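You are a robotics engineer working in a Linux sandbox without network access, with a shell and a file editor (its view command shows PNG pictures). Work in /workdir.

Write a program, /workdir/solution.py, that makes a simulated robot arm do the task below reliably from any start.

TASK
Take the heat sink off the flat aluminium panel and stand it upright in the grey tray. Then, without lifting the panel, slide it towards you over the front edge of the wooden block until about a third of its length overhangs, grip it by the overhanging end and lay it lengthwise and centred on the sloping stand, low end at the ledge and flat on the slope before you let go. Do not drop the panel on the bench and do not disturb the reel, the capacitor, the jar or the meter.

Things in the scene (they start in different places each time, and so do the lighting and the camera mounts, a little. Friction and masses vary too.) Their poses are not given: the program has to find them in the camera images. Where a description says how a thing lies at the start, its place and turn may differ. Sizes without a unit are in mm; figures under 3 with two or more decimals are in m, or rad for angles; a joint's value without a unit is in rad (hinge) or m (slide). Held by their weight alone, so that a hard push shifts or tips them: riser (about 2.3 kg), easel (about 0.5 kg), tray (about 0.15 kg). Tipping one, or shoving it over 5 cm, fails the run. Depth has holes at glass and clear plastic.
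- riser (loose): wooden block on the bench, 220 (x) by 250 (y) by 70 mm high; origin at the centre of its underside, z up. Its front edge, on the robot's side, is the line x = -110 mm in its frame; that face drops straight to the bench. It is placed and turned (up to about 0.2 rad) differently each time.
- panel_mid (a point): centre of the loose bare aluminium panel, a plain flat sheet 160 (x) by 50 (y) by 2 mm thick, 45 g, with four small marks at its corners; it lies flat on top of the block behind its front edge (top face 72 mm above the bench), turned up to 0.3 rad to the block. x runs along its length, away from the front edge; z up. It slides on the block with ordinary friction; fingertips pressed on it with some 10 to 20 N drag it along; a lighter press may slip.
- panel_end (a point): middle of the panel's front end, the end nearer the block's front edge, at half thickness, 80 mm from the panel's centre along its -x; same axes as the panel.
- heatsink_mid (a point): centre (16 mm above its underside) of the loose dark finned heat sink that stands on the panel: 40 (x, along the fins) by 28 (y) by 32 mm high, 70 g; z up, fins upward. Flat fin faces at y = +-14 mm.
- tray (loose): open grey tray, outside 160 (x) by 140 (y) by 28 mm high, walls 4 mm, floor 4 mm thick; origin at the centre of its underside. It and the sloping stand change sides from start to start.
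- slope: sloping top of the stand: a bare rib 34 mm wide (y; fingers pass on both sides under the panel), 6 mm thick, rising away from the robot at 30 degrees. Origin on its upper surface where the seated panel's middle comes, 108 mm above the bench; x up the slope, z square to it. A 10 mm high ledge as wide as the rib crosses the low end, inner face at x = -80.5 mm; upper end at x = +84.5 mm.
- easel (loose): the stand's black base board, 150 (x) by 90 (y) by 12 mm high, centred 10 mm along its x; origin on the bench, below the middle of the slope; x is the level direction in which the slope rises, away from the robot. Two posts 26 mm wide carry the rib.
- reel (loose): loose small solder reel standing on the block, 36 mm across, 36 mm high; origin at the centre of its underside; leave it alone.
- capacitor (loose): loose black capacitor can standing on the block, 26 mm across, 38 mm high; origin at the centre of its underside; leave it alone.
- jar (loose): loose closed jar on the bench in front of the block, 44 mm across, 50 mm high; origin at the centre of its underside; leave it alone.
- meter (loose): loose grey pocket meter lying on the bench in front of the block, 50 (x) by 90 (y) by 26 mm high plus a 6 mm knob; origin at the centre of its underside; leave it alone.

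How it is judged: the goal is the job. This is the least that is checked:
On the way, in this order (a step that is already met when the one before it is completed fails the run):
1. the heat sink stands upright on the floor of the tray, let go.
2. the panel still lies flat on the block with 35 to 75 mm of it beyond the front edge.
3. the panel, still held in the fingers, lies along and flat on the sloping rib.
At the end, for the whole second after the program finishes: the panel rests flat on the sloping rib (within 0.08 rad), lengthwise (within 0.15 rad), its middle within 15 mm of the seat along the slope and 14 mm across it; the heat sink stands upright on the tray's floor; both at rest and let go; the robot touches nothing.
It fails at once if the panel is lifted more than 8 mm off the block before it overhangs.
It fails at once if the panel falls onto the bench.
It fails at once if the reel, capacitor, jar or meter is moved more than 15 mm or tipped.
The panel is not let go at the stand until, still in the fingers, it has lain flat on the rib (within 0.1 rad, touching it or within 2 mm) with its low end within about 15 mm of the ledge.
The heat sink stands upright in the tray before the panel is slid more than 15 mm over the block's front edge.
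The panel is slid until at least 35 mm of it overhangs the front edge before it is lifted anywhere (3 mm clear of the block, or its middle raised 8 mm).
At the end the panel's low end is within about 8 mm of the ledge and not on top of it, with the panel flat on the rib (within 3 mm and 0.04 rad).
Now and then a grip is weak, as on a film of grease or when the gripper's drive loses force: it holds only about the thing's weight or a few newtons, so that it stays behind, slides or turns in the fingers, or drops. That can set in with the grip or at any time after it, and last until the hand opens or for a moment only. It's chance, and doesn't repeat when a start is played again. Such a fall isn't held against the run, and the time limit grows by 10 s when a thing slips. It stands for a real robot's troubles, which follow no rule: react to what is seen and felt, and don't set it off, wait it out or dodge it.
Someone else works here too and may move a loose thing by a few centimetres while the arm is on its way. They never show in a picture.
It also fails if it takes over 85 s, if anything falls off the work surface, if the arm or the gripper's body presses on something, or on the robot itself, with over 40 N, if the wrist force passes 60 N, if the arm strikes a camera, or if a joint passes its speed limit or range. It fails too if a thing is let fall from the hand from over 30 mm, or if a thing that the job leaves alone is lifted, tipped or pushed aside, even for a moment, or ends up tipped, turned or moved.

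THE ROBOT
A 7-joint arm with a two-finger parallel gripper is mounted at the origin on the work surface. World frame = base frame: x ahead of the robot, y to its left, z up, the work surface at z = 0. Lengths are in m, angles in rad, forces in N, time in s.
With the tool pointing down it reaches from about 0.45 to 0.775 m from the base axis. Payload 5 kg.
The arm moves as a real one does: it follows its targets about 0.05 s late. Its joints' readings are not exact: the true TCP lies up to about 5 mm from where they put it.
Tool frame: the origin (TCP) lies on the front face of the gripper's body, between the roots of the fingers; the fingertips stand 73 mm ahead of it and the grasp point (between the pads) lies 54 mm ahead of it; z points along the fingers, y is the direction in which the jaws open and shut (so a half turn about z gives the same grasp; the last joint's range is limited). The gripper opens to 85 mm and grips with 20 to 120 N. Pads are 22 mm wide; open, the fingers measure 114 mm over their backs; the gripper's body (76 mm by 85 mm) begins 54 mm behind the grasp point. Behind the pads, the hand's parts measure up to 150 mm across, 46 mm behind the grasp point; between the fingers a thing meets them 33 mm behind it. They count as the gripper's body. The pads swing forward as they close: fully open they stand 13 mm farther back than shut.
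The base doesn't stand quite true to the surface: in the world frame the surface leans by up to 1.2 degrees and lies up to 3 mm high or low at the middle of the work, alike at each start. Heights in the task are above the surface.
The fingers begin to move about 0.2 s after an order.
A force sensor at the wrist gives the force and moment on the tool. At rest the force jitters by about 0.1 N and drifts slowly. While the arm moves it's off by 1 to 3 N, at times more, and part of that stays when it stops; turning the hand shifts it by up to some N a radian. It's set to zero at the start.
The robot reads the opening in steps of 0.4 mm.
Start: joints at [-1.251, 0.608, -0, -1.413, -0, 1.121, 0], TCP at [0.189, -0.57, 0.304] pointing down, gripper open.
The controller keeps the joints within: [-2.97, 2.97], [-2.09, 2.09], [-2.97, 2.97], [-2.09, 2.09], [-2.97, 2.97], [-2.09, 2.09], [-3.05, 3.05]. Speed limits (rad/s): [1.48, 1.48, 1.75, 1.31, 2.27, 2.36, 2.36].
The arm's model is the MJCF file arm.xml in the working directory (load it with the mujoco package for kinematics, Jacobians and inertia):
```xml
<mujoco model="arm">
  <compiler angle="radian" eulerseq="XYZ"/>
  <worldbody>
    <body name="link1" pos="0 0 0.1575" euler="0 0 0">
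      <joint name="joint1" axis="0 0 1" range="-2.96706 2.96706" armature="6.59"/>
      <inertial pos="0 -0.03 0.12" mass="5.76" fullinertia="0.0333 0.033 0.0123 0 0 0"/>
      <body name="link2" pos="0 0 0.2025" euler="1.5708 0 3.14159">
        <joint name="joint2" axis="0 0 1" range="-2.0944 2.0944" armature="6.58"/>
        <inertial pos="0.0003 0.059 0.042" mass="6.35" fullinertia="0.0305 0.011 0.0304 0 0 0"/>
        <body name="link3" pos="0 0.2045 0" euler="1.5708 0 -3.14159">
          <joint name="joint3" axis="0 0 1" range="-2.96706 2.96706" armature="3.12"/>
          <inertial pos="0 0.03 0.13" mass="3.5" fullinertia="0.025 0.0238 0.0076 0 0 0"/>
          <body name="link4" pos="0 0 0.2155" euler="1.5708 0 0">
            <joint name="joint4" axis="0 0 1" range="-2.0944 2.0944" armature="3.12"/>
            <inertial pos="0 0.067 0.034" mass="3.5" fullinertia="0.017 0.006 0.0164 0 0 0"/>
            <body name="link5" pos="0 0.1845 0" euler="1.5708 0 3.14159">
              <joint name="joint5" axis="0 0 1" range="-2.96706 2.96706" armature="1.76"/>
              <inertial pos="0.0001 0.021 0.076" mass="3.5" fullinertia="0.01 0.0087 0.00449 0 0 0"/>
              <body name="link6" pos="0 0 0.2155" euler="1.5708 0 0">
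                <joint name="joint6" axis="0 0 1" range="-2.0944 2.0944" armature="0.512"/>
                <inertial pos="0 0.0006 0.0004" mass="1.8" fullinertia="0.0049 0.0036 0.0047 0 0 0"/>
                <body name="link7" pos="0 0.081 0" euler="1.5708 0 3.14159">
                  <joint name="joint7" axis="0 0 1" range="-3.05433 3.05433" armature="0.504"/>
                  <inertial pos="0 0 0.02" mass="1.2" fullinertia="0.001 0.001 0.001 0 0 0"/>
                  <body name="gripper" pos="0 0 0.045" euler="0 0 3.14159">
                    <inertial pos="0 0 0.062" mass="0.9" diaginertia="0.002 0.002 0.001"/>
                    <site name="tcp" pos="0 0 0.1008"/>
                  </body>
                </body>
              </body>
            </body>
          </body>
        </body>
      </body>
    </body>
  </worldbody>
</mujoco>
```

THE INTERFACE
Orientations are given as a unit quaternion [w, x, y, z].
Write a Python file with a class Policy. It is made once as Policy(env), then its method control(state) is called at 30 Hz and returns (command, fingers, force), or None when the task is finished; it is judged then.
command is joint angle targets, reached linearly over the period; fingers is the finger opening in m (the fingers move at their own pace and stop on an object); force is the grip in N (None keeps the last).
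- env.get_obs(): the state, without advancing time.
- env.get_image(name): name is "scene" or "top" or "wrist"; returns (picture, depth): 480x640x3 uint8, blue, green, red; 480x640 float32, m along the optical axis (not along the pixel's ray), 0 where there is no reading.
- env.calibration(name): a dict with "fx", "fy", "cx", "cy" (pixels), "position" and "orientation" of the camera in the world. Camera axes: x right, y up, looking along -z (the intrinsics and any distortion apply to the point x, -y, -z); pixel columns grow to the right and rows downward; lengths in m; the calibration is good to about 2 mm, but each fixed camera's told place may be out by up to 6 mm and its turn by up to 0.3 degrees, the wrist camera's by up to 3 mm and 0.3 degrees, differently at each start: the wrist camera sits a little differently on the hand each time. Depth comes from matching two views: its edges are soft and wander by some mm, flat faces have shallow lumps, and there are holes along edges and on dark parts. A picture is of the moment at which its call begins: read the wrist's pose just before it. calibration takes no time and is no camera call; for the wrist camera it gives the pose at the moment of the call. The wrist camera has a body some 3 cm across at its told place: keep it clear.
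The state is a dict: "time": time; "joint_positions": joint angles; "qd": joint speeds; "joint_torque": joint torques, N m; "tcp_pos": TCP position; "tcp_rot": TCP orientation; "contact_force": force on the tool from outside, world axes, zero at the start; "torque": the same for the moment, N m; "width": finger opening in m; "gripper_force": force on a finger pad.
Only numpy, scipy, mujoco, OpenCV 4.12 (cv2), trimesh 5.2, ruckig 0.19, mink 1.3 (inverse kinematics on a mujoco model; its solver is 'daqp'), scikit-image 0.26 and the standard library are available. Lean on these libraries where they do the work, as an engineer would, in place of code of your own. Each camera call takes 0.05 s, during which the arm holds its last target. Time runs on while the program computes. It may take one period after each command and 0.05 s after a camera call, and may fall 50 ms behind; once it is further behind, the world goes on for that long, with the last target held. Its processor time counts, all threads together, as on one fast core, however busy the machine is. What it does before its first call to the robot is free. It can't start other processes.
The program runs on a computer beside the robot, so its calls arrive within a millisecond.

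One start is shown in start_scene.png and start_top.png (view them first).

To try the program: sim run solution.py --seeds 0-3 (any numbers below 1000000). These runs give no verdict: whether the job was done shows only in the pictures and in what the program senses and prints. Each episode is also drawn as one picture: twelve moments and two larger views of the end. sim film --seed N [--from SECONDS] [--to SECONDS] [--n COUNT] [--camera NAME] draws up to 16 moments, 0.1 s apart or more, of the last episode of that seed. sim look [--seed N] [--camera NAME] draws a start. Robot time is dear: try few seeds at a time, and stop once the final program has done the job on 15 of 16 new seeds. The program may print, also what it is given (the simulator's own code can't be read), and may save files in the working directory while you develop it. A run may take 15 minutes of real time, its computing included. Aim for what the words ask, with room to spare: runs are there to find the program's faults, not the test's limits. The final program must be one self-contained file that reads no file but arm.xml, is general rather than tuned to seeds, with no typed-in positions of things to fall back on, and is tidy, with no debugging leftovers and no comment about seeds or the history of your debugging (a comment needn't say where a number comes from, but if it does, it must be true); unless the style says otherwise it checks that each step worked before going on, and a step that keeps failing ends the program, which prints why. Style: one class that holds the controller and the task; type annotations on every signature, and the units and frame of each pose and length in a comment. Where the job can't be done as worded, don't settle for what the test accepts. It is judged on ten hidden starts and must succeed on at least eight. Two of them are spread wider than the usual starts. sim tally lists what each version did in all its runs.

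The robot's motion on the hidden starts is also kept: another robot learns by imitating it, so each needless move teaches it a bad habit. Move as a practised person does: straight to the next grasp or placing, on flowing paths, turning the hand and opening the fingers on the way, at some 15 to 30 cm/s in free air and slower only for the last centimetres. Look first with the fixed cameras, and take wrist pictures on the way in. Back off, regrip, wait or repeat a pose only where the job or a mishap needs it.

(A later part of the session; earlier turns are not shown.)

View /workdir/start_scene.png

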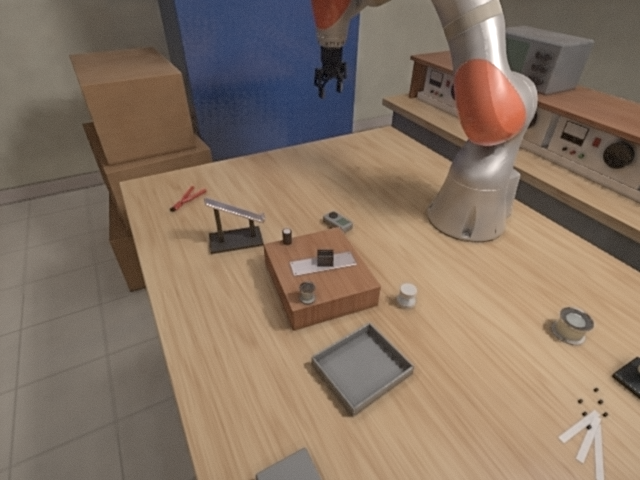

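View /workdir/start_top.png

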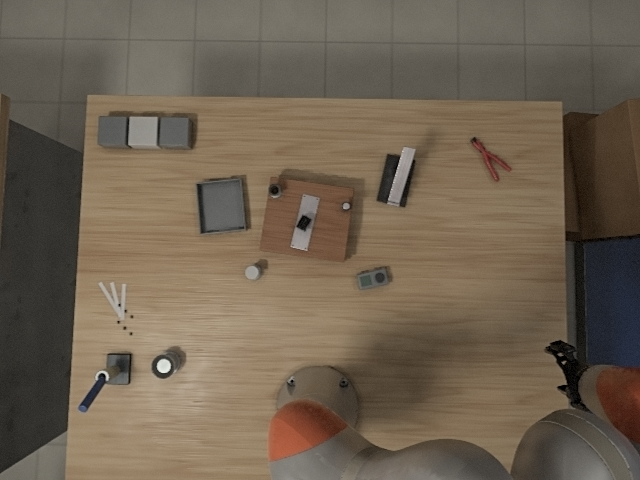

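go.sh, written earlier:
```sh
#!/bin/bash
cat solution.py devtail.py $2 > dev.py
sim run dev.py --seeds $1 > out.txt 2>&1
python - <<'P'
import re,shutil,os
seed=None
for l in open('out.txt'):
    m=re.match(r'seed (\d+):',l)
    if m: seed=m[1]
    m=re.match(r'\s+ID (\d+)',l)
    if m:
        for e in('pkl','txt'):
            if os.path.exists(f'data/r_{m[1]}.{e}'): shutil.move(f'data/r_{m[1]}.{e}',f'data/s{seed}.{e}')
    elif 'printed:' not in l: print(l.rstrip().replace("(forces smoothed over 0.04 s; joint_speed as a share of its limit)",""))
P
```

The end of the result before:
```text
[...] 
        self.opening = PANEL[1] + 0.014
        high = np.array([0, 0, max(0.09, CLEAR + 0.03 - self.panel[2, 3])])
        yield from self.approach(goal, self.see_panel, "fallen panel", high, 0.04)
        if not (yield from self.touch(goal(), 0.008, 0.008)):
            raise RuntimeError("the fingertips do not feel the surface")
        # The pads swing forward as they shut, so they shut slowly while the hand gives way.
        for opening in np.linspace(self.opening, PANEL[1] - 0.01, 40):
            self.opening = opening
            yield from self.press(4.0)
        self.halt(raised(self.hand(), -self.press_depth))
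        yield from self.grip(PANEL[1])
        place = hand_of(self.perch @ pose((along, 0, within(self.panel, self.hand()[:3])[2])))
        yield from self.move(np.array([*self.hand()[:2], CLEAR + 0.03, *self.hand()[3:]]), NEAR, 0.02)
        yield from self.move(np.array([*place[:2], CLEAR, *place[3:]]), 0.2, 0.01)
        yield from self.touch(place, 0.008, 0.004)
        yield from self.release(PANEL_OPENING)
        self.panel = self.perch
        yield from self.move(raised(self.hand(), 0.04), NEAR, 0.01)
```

```bash
cd /workdir && cat solution.py
```

```bash
cd /workdir && sed -n 330,760p solution.py
```

```bash
cd /workdir && sim tally | tail -30; cat go.sh; cat devtail.py
```

```text
"""Heat sink into the tray; panel over the block's edge and onto the sloping stand.

Lengths are in m, angles in rad, forces in N and times in s throughout.
Bench frame: the world frame tilted and shifted so that the bench top is z = 0.
A pose is a 4x4 matrix, in the bench frame unless a comment names another frame.
A hand pose is (x, y, z, yaw, pitch) in the bench frame: the point where the shut
fingertips meet, the heading of the hand's camera side, and how far the fingers
point from straight down towards that heading.
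Fingertips' frame: origin at that point, x to the camera side, z back up the fingers.
"""
from collections import deque
from itertools import product
from typing import Any, Callable, Generator, Iterator, Optional

import cv2
import mink
import mujoco
import numpy as np
from ruckig import ControlInterface, InputParameter, OutputParameter, Result, Ruckig, Synchronization
from scipy.optimize import least_squares
from scipy.spatial.transform import Rotation

Array = np.ndarray
Shot = dict[str, Any]  # one picture with its depth and camera pose, see Policy.snap
Steps = Generator[None, None, Any]  # a part of the job; yields once per control period

PERIOD = 1 / 30  # s
FLIP = np.diag([1.0, -1.0, -1.0, 1.0])  # half turn about x

# Sizes (x, y, z) in m, each in the thing's own frame.
PANEL = (0.160, 0.050, 0.002)
SINK = (0.040, 0.028, 0.032)
SINK_ON_END = (0.032, 0.028, 0.040)  # tumbled, the comb of its fins showing
SINK_FACE_UP = (0.030, 0.040, 0.030)  # tumbled, on its side or upside down
FIN_SPACING = 0.0066
TRAY = (0.160, 0.140, 0.028)
# The top faces of the block and of the stand's base board look 2 to 3 mm smaller than the things are.
BLOCK = (0.217, 0.247, 0.070)
BOARD = (0.148, 0.0875, 0.012)
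BLOCK_EDGE_X = -0.110  # m, the front edge in the block's frame
MARK = (0.074, 0.019)  # m, (x, y) of the corner marks to each side of the panel's centre
TRAY_FLOOR, TRAY_MIDDLE = 0.004, 0.016  # m above the bench
BOARD_SHIFT = 0.010  # m, the board's centre along the stand's x
SEAT_HEIGHT = 0.108  # m above the bench
SLOPE = np.pi / 6  # rad
LEDGE_X = -0.0805  # m, the ledge's inner face in the slope's frame
TIP = 0.073  # m, shut fingertips along the tool's z
HAND_LENGTH = 0.300  # m, from the wrist's centre to the shut fingertips
WRIST_NEAR, WRIST_FAR = 0.43, 0.78  # m from the base axis, where the wrist can be with the hand low

# Choices of the plan.
FAST, NEAR, SLIDE, CREEP = 0.28, 0.14, 0.08, 0.012  # m/s
CLEAR = 0.145  # m above the bench: fingertips and load pass over everything on the block
OVERHANG = 0.055  # m of panel beyond the block's front edge
PRESS_X = 0.015  # m, where the fingertips press, in the panel's frame
PRESS_FORCE = 14.0  # N
GRIP_X = -0.060  # m, where the pads take the panel, in the panel's frame
GRIP_DEPTH = 0.013  # m, that place along z in the fingertips' frame
PANEL_OPENING = 0.067  # m
LAY_PITCH = 0.17  # rad, the hand's share of the slope's angle; it takes the panel with the rest
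SINK_GRIP_Z = 0.010  # m, fingertips above the heat sink's underside
SINK_TURN = 1.25  # rad, enough for the heat sink to settle on its next face
LEDGE_GAP = 0.003  # m, left between the panel and the ledge, along the slope
GRIP_FORCE = 30.0  # N
TRIES = 5


# Geometry

def pose(position: Any = (0, 0, 0), yaw: float = 0.0, pitch: float = 0.0) -> Array:
    """Pose at position (m) whose x axis has heading yaw and rises by pitch (rad)."""
    matrix = np.eye(4)
    matrix[:3, :3] = Rotation.from_euler("ZY", [yaw, -pitch]).as_matrix()
    matrix[:3, 3] = position
    return matrix


def yaw_of(frame: Array) -> float:
    """Heading (rad) of a pose, taken from its y axis so that any pitch is allowed."""
    return float(np.arctan2(-frame[0, 1], frame[1, 1]))


def pitch_of(frame: Array) -> float:
    """Rise (rad) of a pose's x axis."""
    return float(np.arctan2(frame[2, 0], frame[2, 2]))


def facing_away(frame: Array) -> Array:
    """The pose or its half turn about z, whichever has x pointing away from the robot."""
    return frame if frame[0, 0] >= 0 else frame @ pose(yaw=np.pi)


def hand_of(frame: Array) -> Array:
    """Hand pose (m, rad) of a fingertips' frame."""
    return np.array([*frame[:3, 3], yaw_of(frame), pitch_of(frame)])


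def raised(hand: Array, height: float) -> Array:
    """The hand pose, height (m) higher."""
    return hand + [0, 0, height, 0, 0]


def within(frame: Array, points: Array) -> Array:
    """Points (m) expressed in the given frame."""
    return (points - frame[:3, 3]) @ frame[:3, :3]


def pitch_limit(place: Array) -> float:
    """Largest pitch (rad) that the elbow allows with the fingertips low over place (m)."""
    return float(np.clip((np.linalg.norm(place[:2]) - WRIST_NEAR) / HAND_LENGTH, -0.15, 0.3))


def fit_plane(points: Array, tolerances: tuple[float, ...]) -> Array:
    """Plane z = a x + b y + c (m) through points, dropping outliers at each tolerance (m)."""
    design = np.column_stack([points[:, :2], np.ones(len(points))])
    plane = np.linalg.lstsq(design, points[:, 2], rcond=None)[0]
    for tolerance in tolerances:
        keep = np.abs(design @ plane - points[:, 2]) < tolerance
        plane = np.linalg.lstsq(design[keep], points[keep, 2], rcond=None)[0]
    return plane


def plane_pose(plane: Array) -> Array:
    """Pose whose xy plane is z = a x + b y + c (m), in the frame of that equation."""
    frame = pose((0, 0, plane[2]))
    frame[:3, :3] = Rotation.from_euler("YX", [-np.arctan(plane[0]), np.arctan(plane[1])]).as_matrix()
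    return frame


# Pictures

def cloud(shot: Shot, step: int) -> tuple[Array, Array]:
    """Points (m, bench frame) and colours of every step-th pixel that has a depth."""
    rows, cols = np.nonzero(shot["depth"][::step, ::step])
    rows, cols = rows * step, cols * step
    rays = np.column_stack([cols, rows, np.ones(len(rows))]) @ np.linalg.inv(shot["lens"]).T
    local = rays * shot["depth"][rows, cols, None]
    return local @ shot["camera"][:3, :3].T + shot["camera"][:3, 3], shot["image"][rows, cols]


def project(shot: Shot, points: Array) -> Array:
    """Pixels (column, row) at which points (m, in the frame of the camera's pose) appear."""
    pixels = within(shot["camera"], points) @ shot["lens"].T
    return pixels[..., :2] / pixels[..., 2:]


def warmth(colours: Array) -> Array:
    """How much red outweighs blue: high on wood, in shadow too, and low on grey or black."""
    blue, red = colours[..., 0].astype(np.float32), colours[..., 2].astype(np.float32)
    return (red - blue) / (red + blue + 30)


def greyness(shot: Shot, colours: Array, tint: float = 0.5) -> Array:
    """From 1 on grey or black to -1 on wood; 0 at the share tint of the wood's warmth."""
    return np.clip((tint - warmth(colours) / shot["wood"]) / 0.1, -1, 1)


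def grown(mask: Array, radius: float) -> Array:
    """The mask widened by radius (cells)."""
    return cv2.dilate(mask.astype(np.uint8), np.ones((2 * round(radius) + 1,) * 2, np.uint8)) > 0


def levelled(shot: Shot, guess: Array, surface: float, height: float) -> Array:
    """The guess, laid height (m) above the wood that this picture shows at about surface (m)."""
    points, colours = cloud(shot, 6)
    flat = pose((*guess[:2, 3], surface), yaw_of(guess))
    points = within(flat, points[greyness(shot, colours) < 0])
    points = points[(np.abs(points[:, 2]) < 0.011) & (np.linalg.norm(points[:, :2], axis=1) < 0.25)]
    if len(points) > 300:
        flat = flat @ plane_pose(fit_plane(points, (0.004, 0.002)))
    return flat @ pose((0, 0, height))


def rectify(shot: Shot, plane: Array, half: Array, cell: float) -> tuple[Array, Array]:
    """Picture laid on a pose's xy plane, half (m) to each side, in square cells (m).

    Also gives how far (m) the seen surface stands above the plane; NaN without a depth.
    """
    nx, ny = np.round(half / cell).astype(int)
    grid = np.array([[cell, 0, -cell * nx], [0, cell, -cell * ny], [0, 0, 0], [0, 0, 1]])
    warp = shot["lens"] @ (np.linalg.inv(shot["camera"]) @ plane)[:3] @ grid
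    shape = (2 * nx + 1, 2 * ny + 1)
    image = cv2.warpPerspective(shot["image"], warp, shape, flags=cv2.INTER_LINEAR | cv2.WARP_INVERSE_MAP)
    depth = cv2.warpPerspective(shot["depth"], warp, shape, flags=cv2.INTER_NEAREST | cv2.WARP_INVERSE_MAP)
    to_plane = warp[2, 0] * np.arange(shape[0]) + warp[2, 1] * np.arange(shape[1])[:, None] + warp[2, 2]
    eye_height = within(plane, shot["camera"][:3, 3])[2]
    return image, np.where(depth > 0, (1 - depth / to_plane) * eye_height, np.nan)


def face_map(shot: Shot, plane: Array, half: Array, cell: float, margin: float, tint: Optional[float]) -> Array:
    """Map of a face lying within margin (m) of a plane: 1 on it, -1 off it, NaN where hidden.

    With a tint (see greyness) the face must also be grey.
    """
    image, rise = rectify(shot, plane, half, cell)
    evidence = np.clip(2 + 2 * rise / margin, -1, 1)
    if tint is not None:
        evidence = np.fmin(evidence, greyness(shot, image, tint))
    pixel = np.linalg.norm(plane[:3, 3] - shot["camera"][:3, 3]) / shot["lens"][0, 0] / cell  # in cells
    covered = rise > margin
    hidden = grown(covered, pixel) | (grown(covered, 4 * pixel) & np.isnan(rise))
    hidden |= grown((image[..., 2] == 0) & np.isnan(rise), 1)  # outside the picture
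    return np.where(hidden, np.nan, evidence).astype(np.float32)


def match_rectangle(evidence: Array, cell: float, size: tuple, yaws: Array) -> tuple[Array, float]:
    """Best place of a rectangle (m) in a face map, as a pose in the map's frame.

    The score is 1 for a perfect fit wholly in sight and falls with what is hidden or wrong.
    """
    band = max(0.012, 3 * cell)  # m of surroundings that must be off the face
    reach = int((np.hypot(*size[:2]) / 2 + band) / cell)
    y, x = np.mgrid[-reach:reach + 1, -reach:reach + 1].astype(np.float32) * cell
    evidence = np.nan_to_num(evidence)
    best, best_score = np.eye(4), -np.inf
    for yaw in yaws:
        cos, sin = float(np.cos(yaw)), float(np.sin(yaw))
        outside = np.maximum(np.abs(x * cos + y * sin) - size[0] / 2, np.abs(y * cos - x * sin) - size[1] / 2)
        template = np.clip(-2 * outside / cell, -0.6, 1) * (outside < band)
        scores = cv2.filter2D(evidence, -1, template / np.abs(template).sum(), borderType=cv2.BORDER_CONSTANT)
        _, score, _, (col, row) = cv2.minMaxLoc(scores)
        if score > best_score:
            place = ((col - evidence.shape[1] // 2) * cell, (row - evidence.shape[0] // 2) * cell, 0)
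            best, best_score = pose(place, yaw), score
    return best, best_score


def fit_edges(evidence: Array, cell: float, size: tuple, span: int) -> tuple[Array, Array]:
    """Refine a rectangle (m) that lies centred and square in a face map, to within span cells.

    Gives its pose in the map's frame, and the length (m) of ends and of sides that was seen.
    """
    rows, offsets = [], []
    for axis, grid in enumerate((evidence, evidence.T)):
        middle, extent = grid.shape[1] // 2, int(size[1 - axis] / 2 / cell) - 2
        along = np.arange(-extent, extent + 1)
        for sign in (-1, 1):
            edge = round(size[axis] / 2 / cell)
            profile = grid[grid.shape[0] // 2 + along][:, middle + sign * (edge + np.arange(-span, span + 1))]
            seen = np.isfinite(profile).all(axis=1) & (profile[:, 0] > 0.3) & (profile[:, -1] < -0.3)
            offsets.append(sign * ((edge + profile[seen].sum(axis=1) / 2) * cell - size[axis] / 2))
            row = np.zeros((seen.sum(), 3))
            row[:, axis], row[:, 2] = 1, along[seen] * cell * (1 if axis else -1)
            rows.append(row)
    design, offset = np.vstack(rows), np.concatenate(offsets)
    weight = np.ones(len(offset))
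    for _ in range(6):
        weighted = design.T * weight
        shift = np.linalg.solve(weighted @ design + np.diag([1e-2, 1e-2, 1e-4]), weighted @ offset)
        weight = 1 / (1 + ((design @ shift - offset) / (1.5 * cell)) ** 2)
    return pose((shift[0], shift[1], 0), shift[2]), (weight > 0.4) @ design[:, :2] * cell


def locate(shot: Shot, guess: Array, size: tuple, margin: float, tint: Optional[float],
           search: Any = 0.06, turn: float = 0.28) -> tuple[Array, float, Array]:
    """Pose of a rectangular face within search (m) and turn (rad) of a guess, in its plane.

    Also gives the score of the match and the length (m) of ends and of sides that was seen.
    """
    half = np.array(size[:2]) / 2
    cell = max(0.003, half.min() / 22, np.max(search) / 100)
    evidence = face_map(shot, guess, half + search + 0.015, cell, margin, tint)
    place, score = match_rectangle(evidence, cell, size, np.linspace(-turn, turn, 2 * round(turn / 0.07) + 1))
    found = guess @ place
    cell = max(np.linalg.norm(found[:3, 3] - shot["camera"][:3, 3]) / 500, half.max() / 120)
    for span in (max(5, round(0.007 / cell)), 5):
        evidence = face_map(shot, found, half + (span + 2) * cell, cell, margin, tint)
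        place, seen = fit_edges(evidence, cell, size, span)
        found = found @ place
    return found, score, seen


def locate_tilted_panel(shot: Shot, guess: Array) -> Optional[Array]:
    """Pose of the panel's top face near a guess, whatever its tilt; None if it is not there."""
    points = cloud(shot, 4)[0]
    face = within(guess, points)
    face = face[(np.abs(face - [-0.01, 0, 0]) < [0.04, 0.018, 0.012]).all(axis=1)]
    if len(face) < 100:
        return None
    guess = guess @ plane_pose(fit_plane(face, (0.003, 0.0015)))
    found, _, seen = locate(shot, guess, PANEL, 0.006, 0.7, 0.02, 0.14)
    points = within(found, points)
    sideways = points[(np.abs(points[:, 0]) < 0.06) & (np.abs(points[:, 2]) < 0.002), 1]
    if seen[1] < 0.05 or min((np.abs(sideways - y) < 0.002).sum() for y in (-0.022, 0.022)) < 10:
        return None  # the bare rib is narrower
    # The ledge can pass for a part of the panel, so the marks give the place lengthwise.
    cell = 0.0005
    near_end = found @ pose((within(found, guess[:3, 3])[0] - MARK[0], 0, 0))
    image, rise = rectify(shot, near_end, np.array([0.025, MARK[1] + 0.006]), cell)
    spots = cv2.morphologyEx(cv2.cvtColor(image, cv2.COLOR_BGR2GRAY), cv2.MORPH_BLACKHAT, np.ones((1, 13), np.uint8))
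    spots = cv2.GaussianBlur(np.where(np.abs(rise) > 0.005, 0.0, spots), (0, 0), 2)
    middle, offset = len(spots) // 2, round(MARK[1] / cell)
    contrast = spots[middle - offset] + spots[middle + offset]
    shift = (np.argmax(contrast) - len(contrast) // 2) * cell if contrast.max() > 12 else 0.0
    return near_end @ pose((MARK[0] + shift, 0, 0))


def locate_sink(shot: Shot, base: Array, box: tuple, cut: float) -> Optional[Array]:
    """Pose of the heat sink's underside if it stands, as a box (m), on a pose's xy plane.

    Fits the outline of the part that is higher than cut (m); a high cut parts it from neighbours.
    """
    shot = {**shot, "camera": np.linalg.inv(base) @ shot["camera"]}  # all below is in the base's frame
    lens, camera, depth = shot["lens"], shot["camera"], shot["depth"]
< truncated lines 305-813 >
....load is None and not (self.sink_in_tray() and self.sink_box == SINK):
            yield from self.take_sink()
        if self.load is not None:
            yield from self.carry_sink()
        for _ in range(TRIES):
            if self.sink_box == SINK:
                return
            yield from self.turn_sink()
        raise RuntimeError("the heat sink does not come upright")

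    def take_sink(self) -> Steps:
        """Grip the heat sink from above and lift it."""
        def goal() -> Array:
            """Hand pose with the fingers around the heat sink."""
            return hand_of(self.sink @ self.sink_grasp)

        self.opening = self.sink_width + 0.02
        high = np.array([0, 0, max(0.09, CLEAR - self.sink[2, 3])])
        low = self.sink_box[2] - self.sink_grasp[2, 3] + 0.013
        yield from self.approach(goal, self.see_sink, "heat sink", high, low)
        yield from self.move(goal(), NEAR, 0.008)
        yield from self.grip(self.sink_width)
        yield from self.move(raised(goal(), CLEAR - SINK_GRIP_Z - self.sink[2, 3] + 0.005), FAST, 0.025, firm=True)

    def carry_sink(self) -> Steps:
        """Set the gripped heat sink down in the middle of the tray, let go and check it."""
        yaw, sag = self.hand()[3] - yaw_of(self.sink_grasp), 0.0
        if self.sink_box != SINK:
            yaw = np.arctan2(self.tray[1, 3], self.tray[0, 3])  # the way in which the hand can turn it over

        def place() -> Array:
            """Pose of the heat sink's underside on the tray's floor."""
            return pose(self.tray[:3, 3] + [0, 0, TRAY_FLOOR - TRAY_MIDDLE], yaw)

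        def goal() -> Array:
            """Hand pose with the heat sink at that place."""
            return hand_of(place() @ self.sink_grasp)

        def see(shot: Shot) -> bool:
            """Look at the load and at the tray."""
            nonlocal sag
            sag = self.see_sag(shot)
            return self.see_tray(shot)

        high = np.array([0, 0, CLEAR - TRAY_FLOOR - SINK_GRIP_Z])
        yield from self.approach(goal, see, "tray", high, 0.035, 0.025)
        yield from self.touch(goal(), 0.004 + 1.5 * sag, 0.005)
        yield from self.release(self.sink_width + 0.02)
        self.sink = place()
        yield from self.move(np.array([*self.hand()[:2], CLEAR, *self.hand()[3:]]), FAST, 0.035)
        see_result = self.see_sink if sag < 0.004 else self.see_fallen_sink
        if not (see_result(self.snap()) and self.sink_in_tray()):
            raise RuntimeError("the heat sink is not in the tray")

    def turn_sink(self) -> Steps:
        """Tip a tumbled heat sink onto its next face: grip with the hand leaning one way, lean it the other."""
        length, width, height = self.sink_box
        centre = facing_away(self.sink) @ pose((0, 0, height / 2))
        room = (np.array([WRIST_FAR, WRIST_NEAR + 0.01]) - np.linalg.norm(centre[:2, 3])) / -HAND_LENGTH
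        pitches = np.arcsin(np.clip(room, -0.7, 0.7))
        pitches *= min(1.0, SINK_TURN / np.ptp(pitches))
        start, end = (centre @ pose(pitch=pitch) for pitch in pitches[::-1 if self.base_ahead else 1])
        back = pose((0, 0, 0.05))
        self.opening = width + 0.02
        yield from self.move(hand_of(start @ back), FAST, 0.008)
        yield from self.move(hand_of(start), NEAR, 0.005)
        yield from self.grip(width)
        yield from self.move(raised(hand_of(start), 0.02), NEAR, 0.008)
        yield from self.move(raised(hand_of(end), 0.02), NEAR, 0.002)
        on_edge = (length * np.sin(np.ptp(pitches)) + height * np.cos(np.ptp(pitches)) - height) / 2
        yield from self.touch(raised(hand_of(end), on_edge), 0.009, 0.006)
        yield from self.release(width + 0.02)
        yield from self.move(hand_of(end @ back), NEAR, 0.015)
        yield from self.move(np.array([*centre[:2, 3], CLEAR, yaw_of(centre), 0]), FAST)
        if not (self.see_fallen_sink(self.snap()) and self.sink_in_tray()):
            raise RuntimeError("the heat sink is not in the tray")

    def recover_sink(self) -> Steps:
        """Set down a heat sink that is badly held and not yet under way; find one that is loose."""
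        if self.holding():
            goal = hand_of(self.sink @ self.sink_grasp)
            if np.linalg.norm(goal[:2] - self.hand()[:2]) > 0.03:
                self.see_tray(self.snap("top"))
                return
            above = min(0.004 + 1.5 * self.see_sag(self.snap()), max(0.0, self.hand()[2] - goal[2]))
            yield from self.touch(goal, above, 0.001)
            yield from self.release(self.sink_width + 0.02)
            return
        yield from self.open_hand(self.sink_width + 0.02)
        shot = self.snap()
        if not self.see_fallen_sink(shot):
            yield from self.rise_to_look()
            shot = self.snap()
            if not self.see_fallen_sink(shot):
                raise RuntimeError("the heat sink is not in sight")
        self.see_tray(shot)
        if not (self.sink_in_tray() and self.sink_box == SINK):
            self.choose_sink_grasp(shot)

    def move_panel(self) -> Steps:
        """Bring the panel from wherever it is to its seat on the stand."""
        if self.load is None:
            if self.laid and self.seated():
                return
            if pitch_of(self.panel) < SLOPE / 2:
                astray = self.panel[2, 3] < BLOCK[2] / 2 or abs(yaw_of(self.panel) - yaw_of(self.block)) > 0.6
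                if astray and self.perch is not None:
                    yield from self.fetch_panel()
                if self.overhang() < OVERHANG - 0.01:
                    yield from self.slide_panel()
            yield from self.take_panel()
        yield from self.lay_panel()

    def slide_panel(self) -> Steps:
        """Drag the panel with the fingertips until it overhangs the block's front edge."""
        def goal() -> Array:
            """Hand pose with the fingertips on the panel."""
            return hand_of(self.panel @ pose((PRESS_X, 0, 0)))

        def see(shot: Shot) -> bool:
            """Look at the panel and, while the hand is high enough to see it, at the block."""
            if self.hand()[2] > goal()[2] + 0.05:
                self.see_block(shot)
            return self.see_panel(shot)

        self.opening = 0.014
        yield from self.approach(goal, see, "panel", np.array([0, 0, CLEAR - BLOCK[2]]), 0.025)
        if not (yield from self.touch(goal(), 0.0075, 0.008)):
            raise RuntimeError("the fingertips do not feel the panel")
        self.sight_error = self.fingertips()[2, 3] - goal()[2]
        for force in (PRESS_FORCE, PRESS_FORCE + 5):
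            for _ in range(5):
                yield from self.press(force)
            way = self.slide_way()
            self.aim(self.hand() + [*way, 0, 0], SLIDE)
            while not self.arrived:
                yield from self.press(force)
            self.panel = pose(way) @ self.panel
            seen = self.see_panel(self.snap())
            slip = within(self.panel, self.hand()[:3])[0] - PRESS_X
            if not seen or self.overhang() > OVERHANG - 0.006 or slip < -0.015:
                break
        self.halt(raised(self.hand(), -self.press_depth))
        yield from self.move(raised(self.hand(), 0.025), NEAR, 0.018)

    def take_panel(self) -> Steps:
        """Grip the panel's near end across its width, and lift it."""
        grasp = self.panel_grasp()
        on_block = pitch_of(self.panel) < SLOPE / 2
        self.opening = PANEL_OPENING
        for _ in range(TRIES):
            expected = self.panel @ grasp
            yield from self.move(hand_of(expected @ pose((0, 0, 0.035))), FAST, 0.008)
            shot = self.snap()
            if not self.see_panel(shot):
                raise RuntimeError("the panel is not in sight")
            if np.linalg.norm((self.panel @ grasp - expected)[:3, 3]) < 0.008:
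                break
        if on_block:
            self.see_block(shot)
            if self.overhang() < OVERHANG - 0.012:
                raise RuntimeError("the panel does not overhang far enough")
            self.perch = self.panel
        yield from self.move(raised(hand_of(self.panel @ grasp), self.sight_error), NEAR, 0.006)
        yield from self.grip(PANEL[1])
        self.held = np.linalg.inv(self.fingertips()) @ self.panel
        self.held_pitch = pitch_of(self.held)
        yield from self.move(self.hand() + [0, 0, 0.065, 0, 0.15 * on_block], FAST, 0.025, firm=on_block)
        if self.see_held(self.snap()) > 0.1 and on_block:
            raise RuntimeError("the panel turns in the fingers")

    def lay_panel(self) -> Steps:
        """Lay the gripped panel on the rib, check it, let go and draw back."""
        def goal() -> Array:
            """Hand pose with the panel on its seat."""
            return self.hand_for(self.seat())

        def see(shot: Shot) -> bool:
            """Look at the load and at the stand."""
            self.see_held(shot)
            return self.see_board(shot)

        high = self.board[:3, :3] @ [0, -0.012, 0.06]  # from a little to the right the board shows beside the panel
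        if np.linalg.norm((goal() - self.hand())[:2]) > 0.18:
            yield from self.move(goal() + [*high, 0, 0], FAST, 0.14, firm=True)
            if self.see_held(self.snap()) > 0.15:
                raise RuntimeError("the panel turns in the fingers")
        yield from self.approach(goal, see, "stand", high, 0.022)
        yield from self.touch(goal(), 0.004, 0.004)
        self.see_held(self.snap())
        self.panel = self.fingertips() @ self.held
        if not self.seated():
            raise RuntimeError("the panel does not lie on its seat")
        self.laid = True
        yield from self.release(PANEL_OPENING)
        yield from self.move(hand_of(self.fingertips() @ pose((0, 0, 0.05))), NEAR)
        shot = self.snap()
        self.see_board(shot)
        if not (self.see_panel(shot) and self.seated()):
            raise RuntimeError("the panel did not stay on its seat")

    def recover_panel(self) -> Steps:
        """Get back to a panel that is either well held or lying in a known place."""
        if not self.holding():
            yield from self.find_panel()
            return
        swing = self.see_held(self.snap())
        at_stand = np.linalg.norm(self.hand_for(self.seat())[:2] - self.hand()[:2]) < 0.03
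        if swing > 0.7 or (not at_stand and (swing > 0.1 or self.weak())):
            yield from self.return_panel()
        elif not self.see_board(self.snap()):
            self.see_board(self.snap("top"))

    def find_panel(self) -> Steps:
        """Look for the loose panel where it was last and on the stand, then all around."""
        yield from self.open_hand(PANEL_OPENING)
        last = self.panel
        for rise in (False, True):
            if rise:
                yield from self.rise_to_look()
            shot = self.snap()
            self.see_board(shot)
            for guess in (last, self.seat()):
                self.panel = guess
                if self.see_panel(shot):
                    return
        self.panel = last
        for shot, margin, search in ((shot, 0.006, 0.15), (self.snap("top"), 0.012, 0.35)):
            guesses = [levelled(shot, pose(self.hand()[:3]), surface, PANEL[2]) for surface in (0.0, BLOCK[2])]
            finds = [locate(shot, guess, PANEL, margin, 0.5, search, np.pi / 2) for guess in guesses]
            found, score, seen = max(finds, key=lambda find: find[1])
            if score > 0.5 and seen[1] > 0.12:
                self.panel = facing_away(found)
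                return
        raise RuntimeError("the panel is not seen lying flat anywhere")

    def return_panel(self) -> Steps:
        """Lay a panel that has swung in the fingers back where it overhung the block, and let go."""
        goal = raised(hand_of(self.perch @ self.panel_grasp()), self.sight_error)
        length = PANEL[0] / 2 - GRIP_X  # m, from the pads to the far end
        if np.linalg.norm(goal[:2] - self.hand()[:2]) > 0.06:
            above = goal[2] + length + 0.05
            yield from self.move(np.array([*self.hand()[:2], above, self.hand()[3], goal[4]]), NEAR, 0.01)
            self.see_held(self.snap())
            droop = np.clip(-pitch_of(self.fingertips() @ self.held), 0, np.pi / 2)
            # The far end comes down on its old place, and the hand then circles about it.
            arc = [goal + [*self.perch[:3, :3] @ [1 - np.cos(angle), 0, np.sin(angle)] * length, 0, 0]
                   for angle in np.linspace(droop, 0.15, 8)]
            yield from self.move(np.array([*arc[0][:2], above, *goal[3:]]), 0.2, 0.01)
            for hand in arc:
                yield from self.move(hand, NEAR, 0.008)
        yield from self.touch(goal, np.clip(self.hand()[2] - goal[2], 0, 0.006), 0.0005)
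        yield from self.release(PANEL_OPENING)
        self.panel = self.perch
        yield from self.move(hand_of(self.fingertips() @ pose((0, 0, 0.035))), NEAR)
        if not self.see_panel(self.snap()):
            raise RuntimeError("the panel is not back on the block")

    def fetch_panel(self) -> Steps:
        """Pinch a fallen panel with the very fingertips, and put it back where it overhung the block."""
        shot = self.snap()
        for along in (0.0, -0.025, 0.025, -0.05, 0.05):
            if self.see_room(shot, self.panel @ pose((along, 0, 0.006)), PANEL[1]):
                break
        else:
            raise RuntimeError("there is no room for the fingers beside the panel")

        def goal() -> Array:
            """Hand pose with the open fingertips, which stand back by 6 mm, on the surface."""
            return raised(hand_of(self.panel @ pose((along, 0, 0))), self.sight_error - PANEL[2] - 0.006)

        self.opening = PANEL[1] + 0.014
        high = np.array([0, 0, max(0.09, CLEAR + 0.03 - self.panel[2, 3])])
        yield from self.approach(goal, self.see_panel, "fallen panel", high, 0.04)
        if not (yield from self.touch(goal(), 0.008, 0.008)):
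            raise RuntimeError("the fingertips do not feel the surface")
        # The pads swing forward as they shut, so they shut slowly while the hand gives way.
        for opening in np.linspace(self.opening, PANEL[1] - 0.01, 40):
            self.opening = opening
            yield from self.press(4.0)
        self.halt(raised(self.hand(), -self.press_depth))
        yield from self.grip(PANEL[1])
        place = hand_of(self.perch @ pose((along, 0, within(self.panel, self.hand()[:3])[2])))
        yield from self.move(np.array([*self.hand()[:2], CLEAR + 0.03, *self.hand()[3:]]), NEAR, 0.02)
        yield from self.move(np.array([*place[:2], CLEAR, *place[3:]]), 0.2, 0.01)
        yield from self.touch(place, 0.008, 0.004)
        yield from self.release(PANEL_OPENING)
        self.panel = self.perch
        yield from self.move(raised(self.hand(), 0.04), NEAR, 0.01)
```

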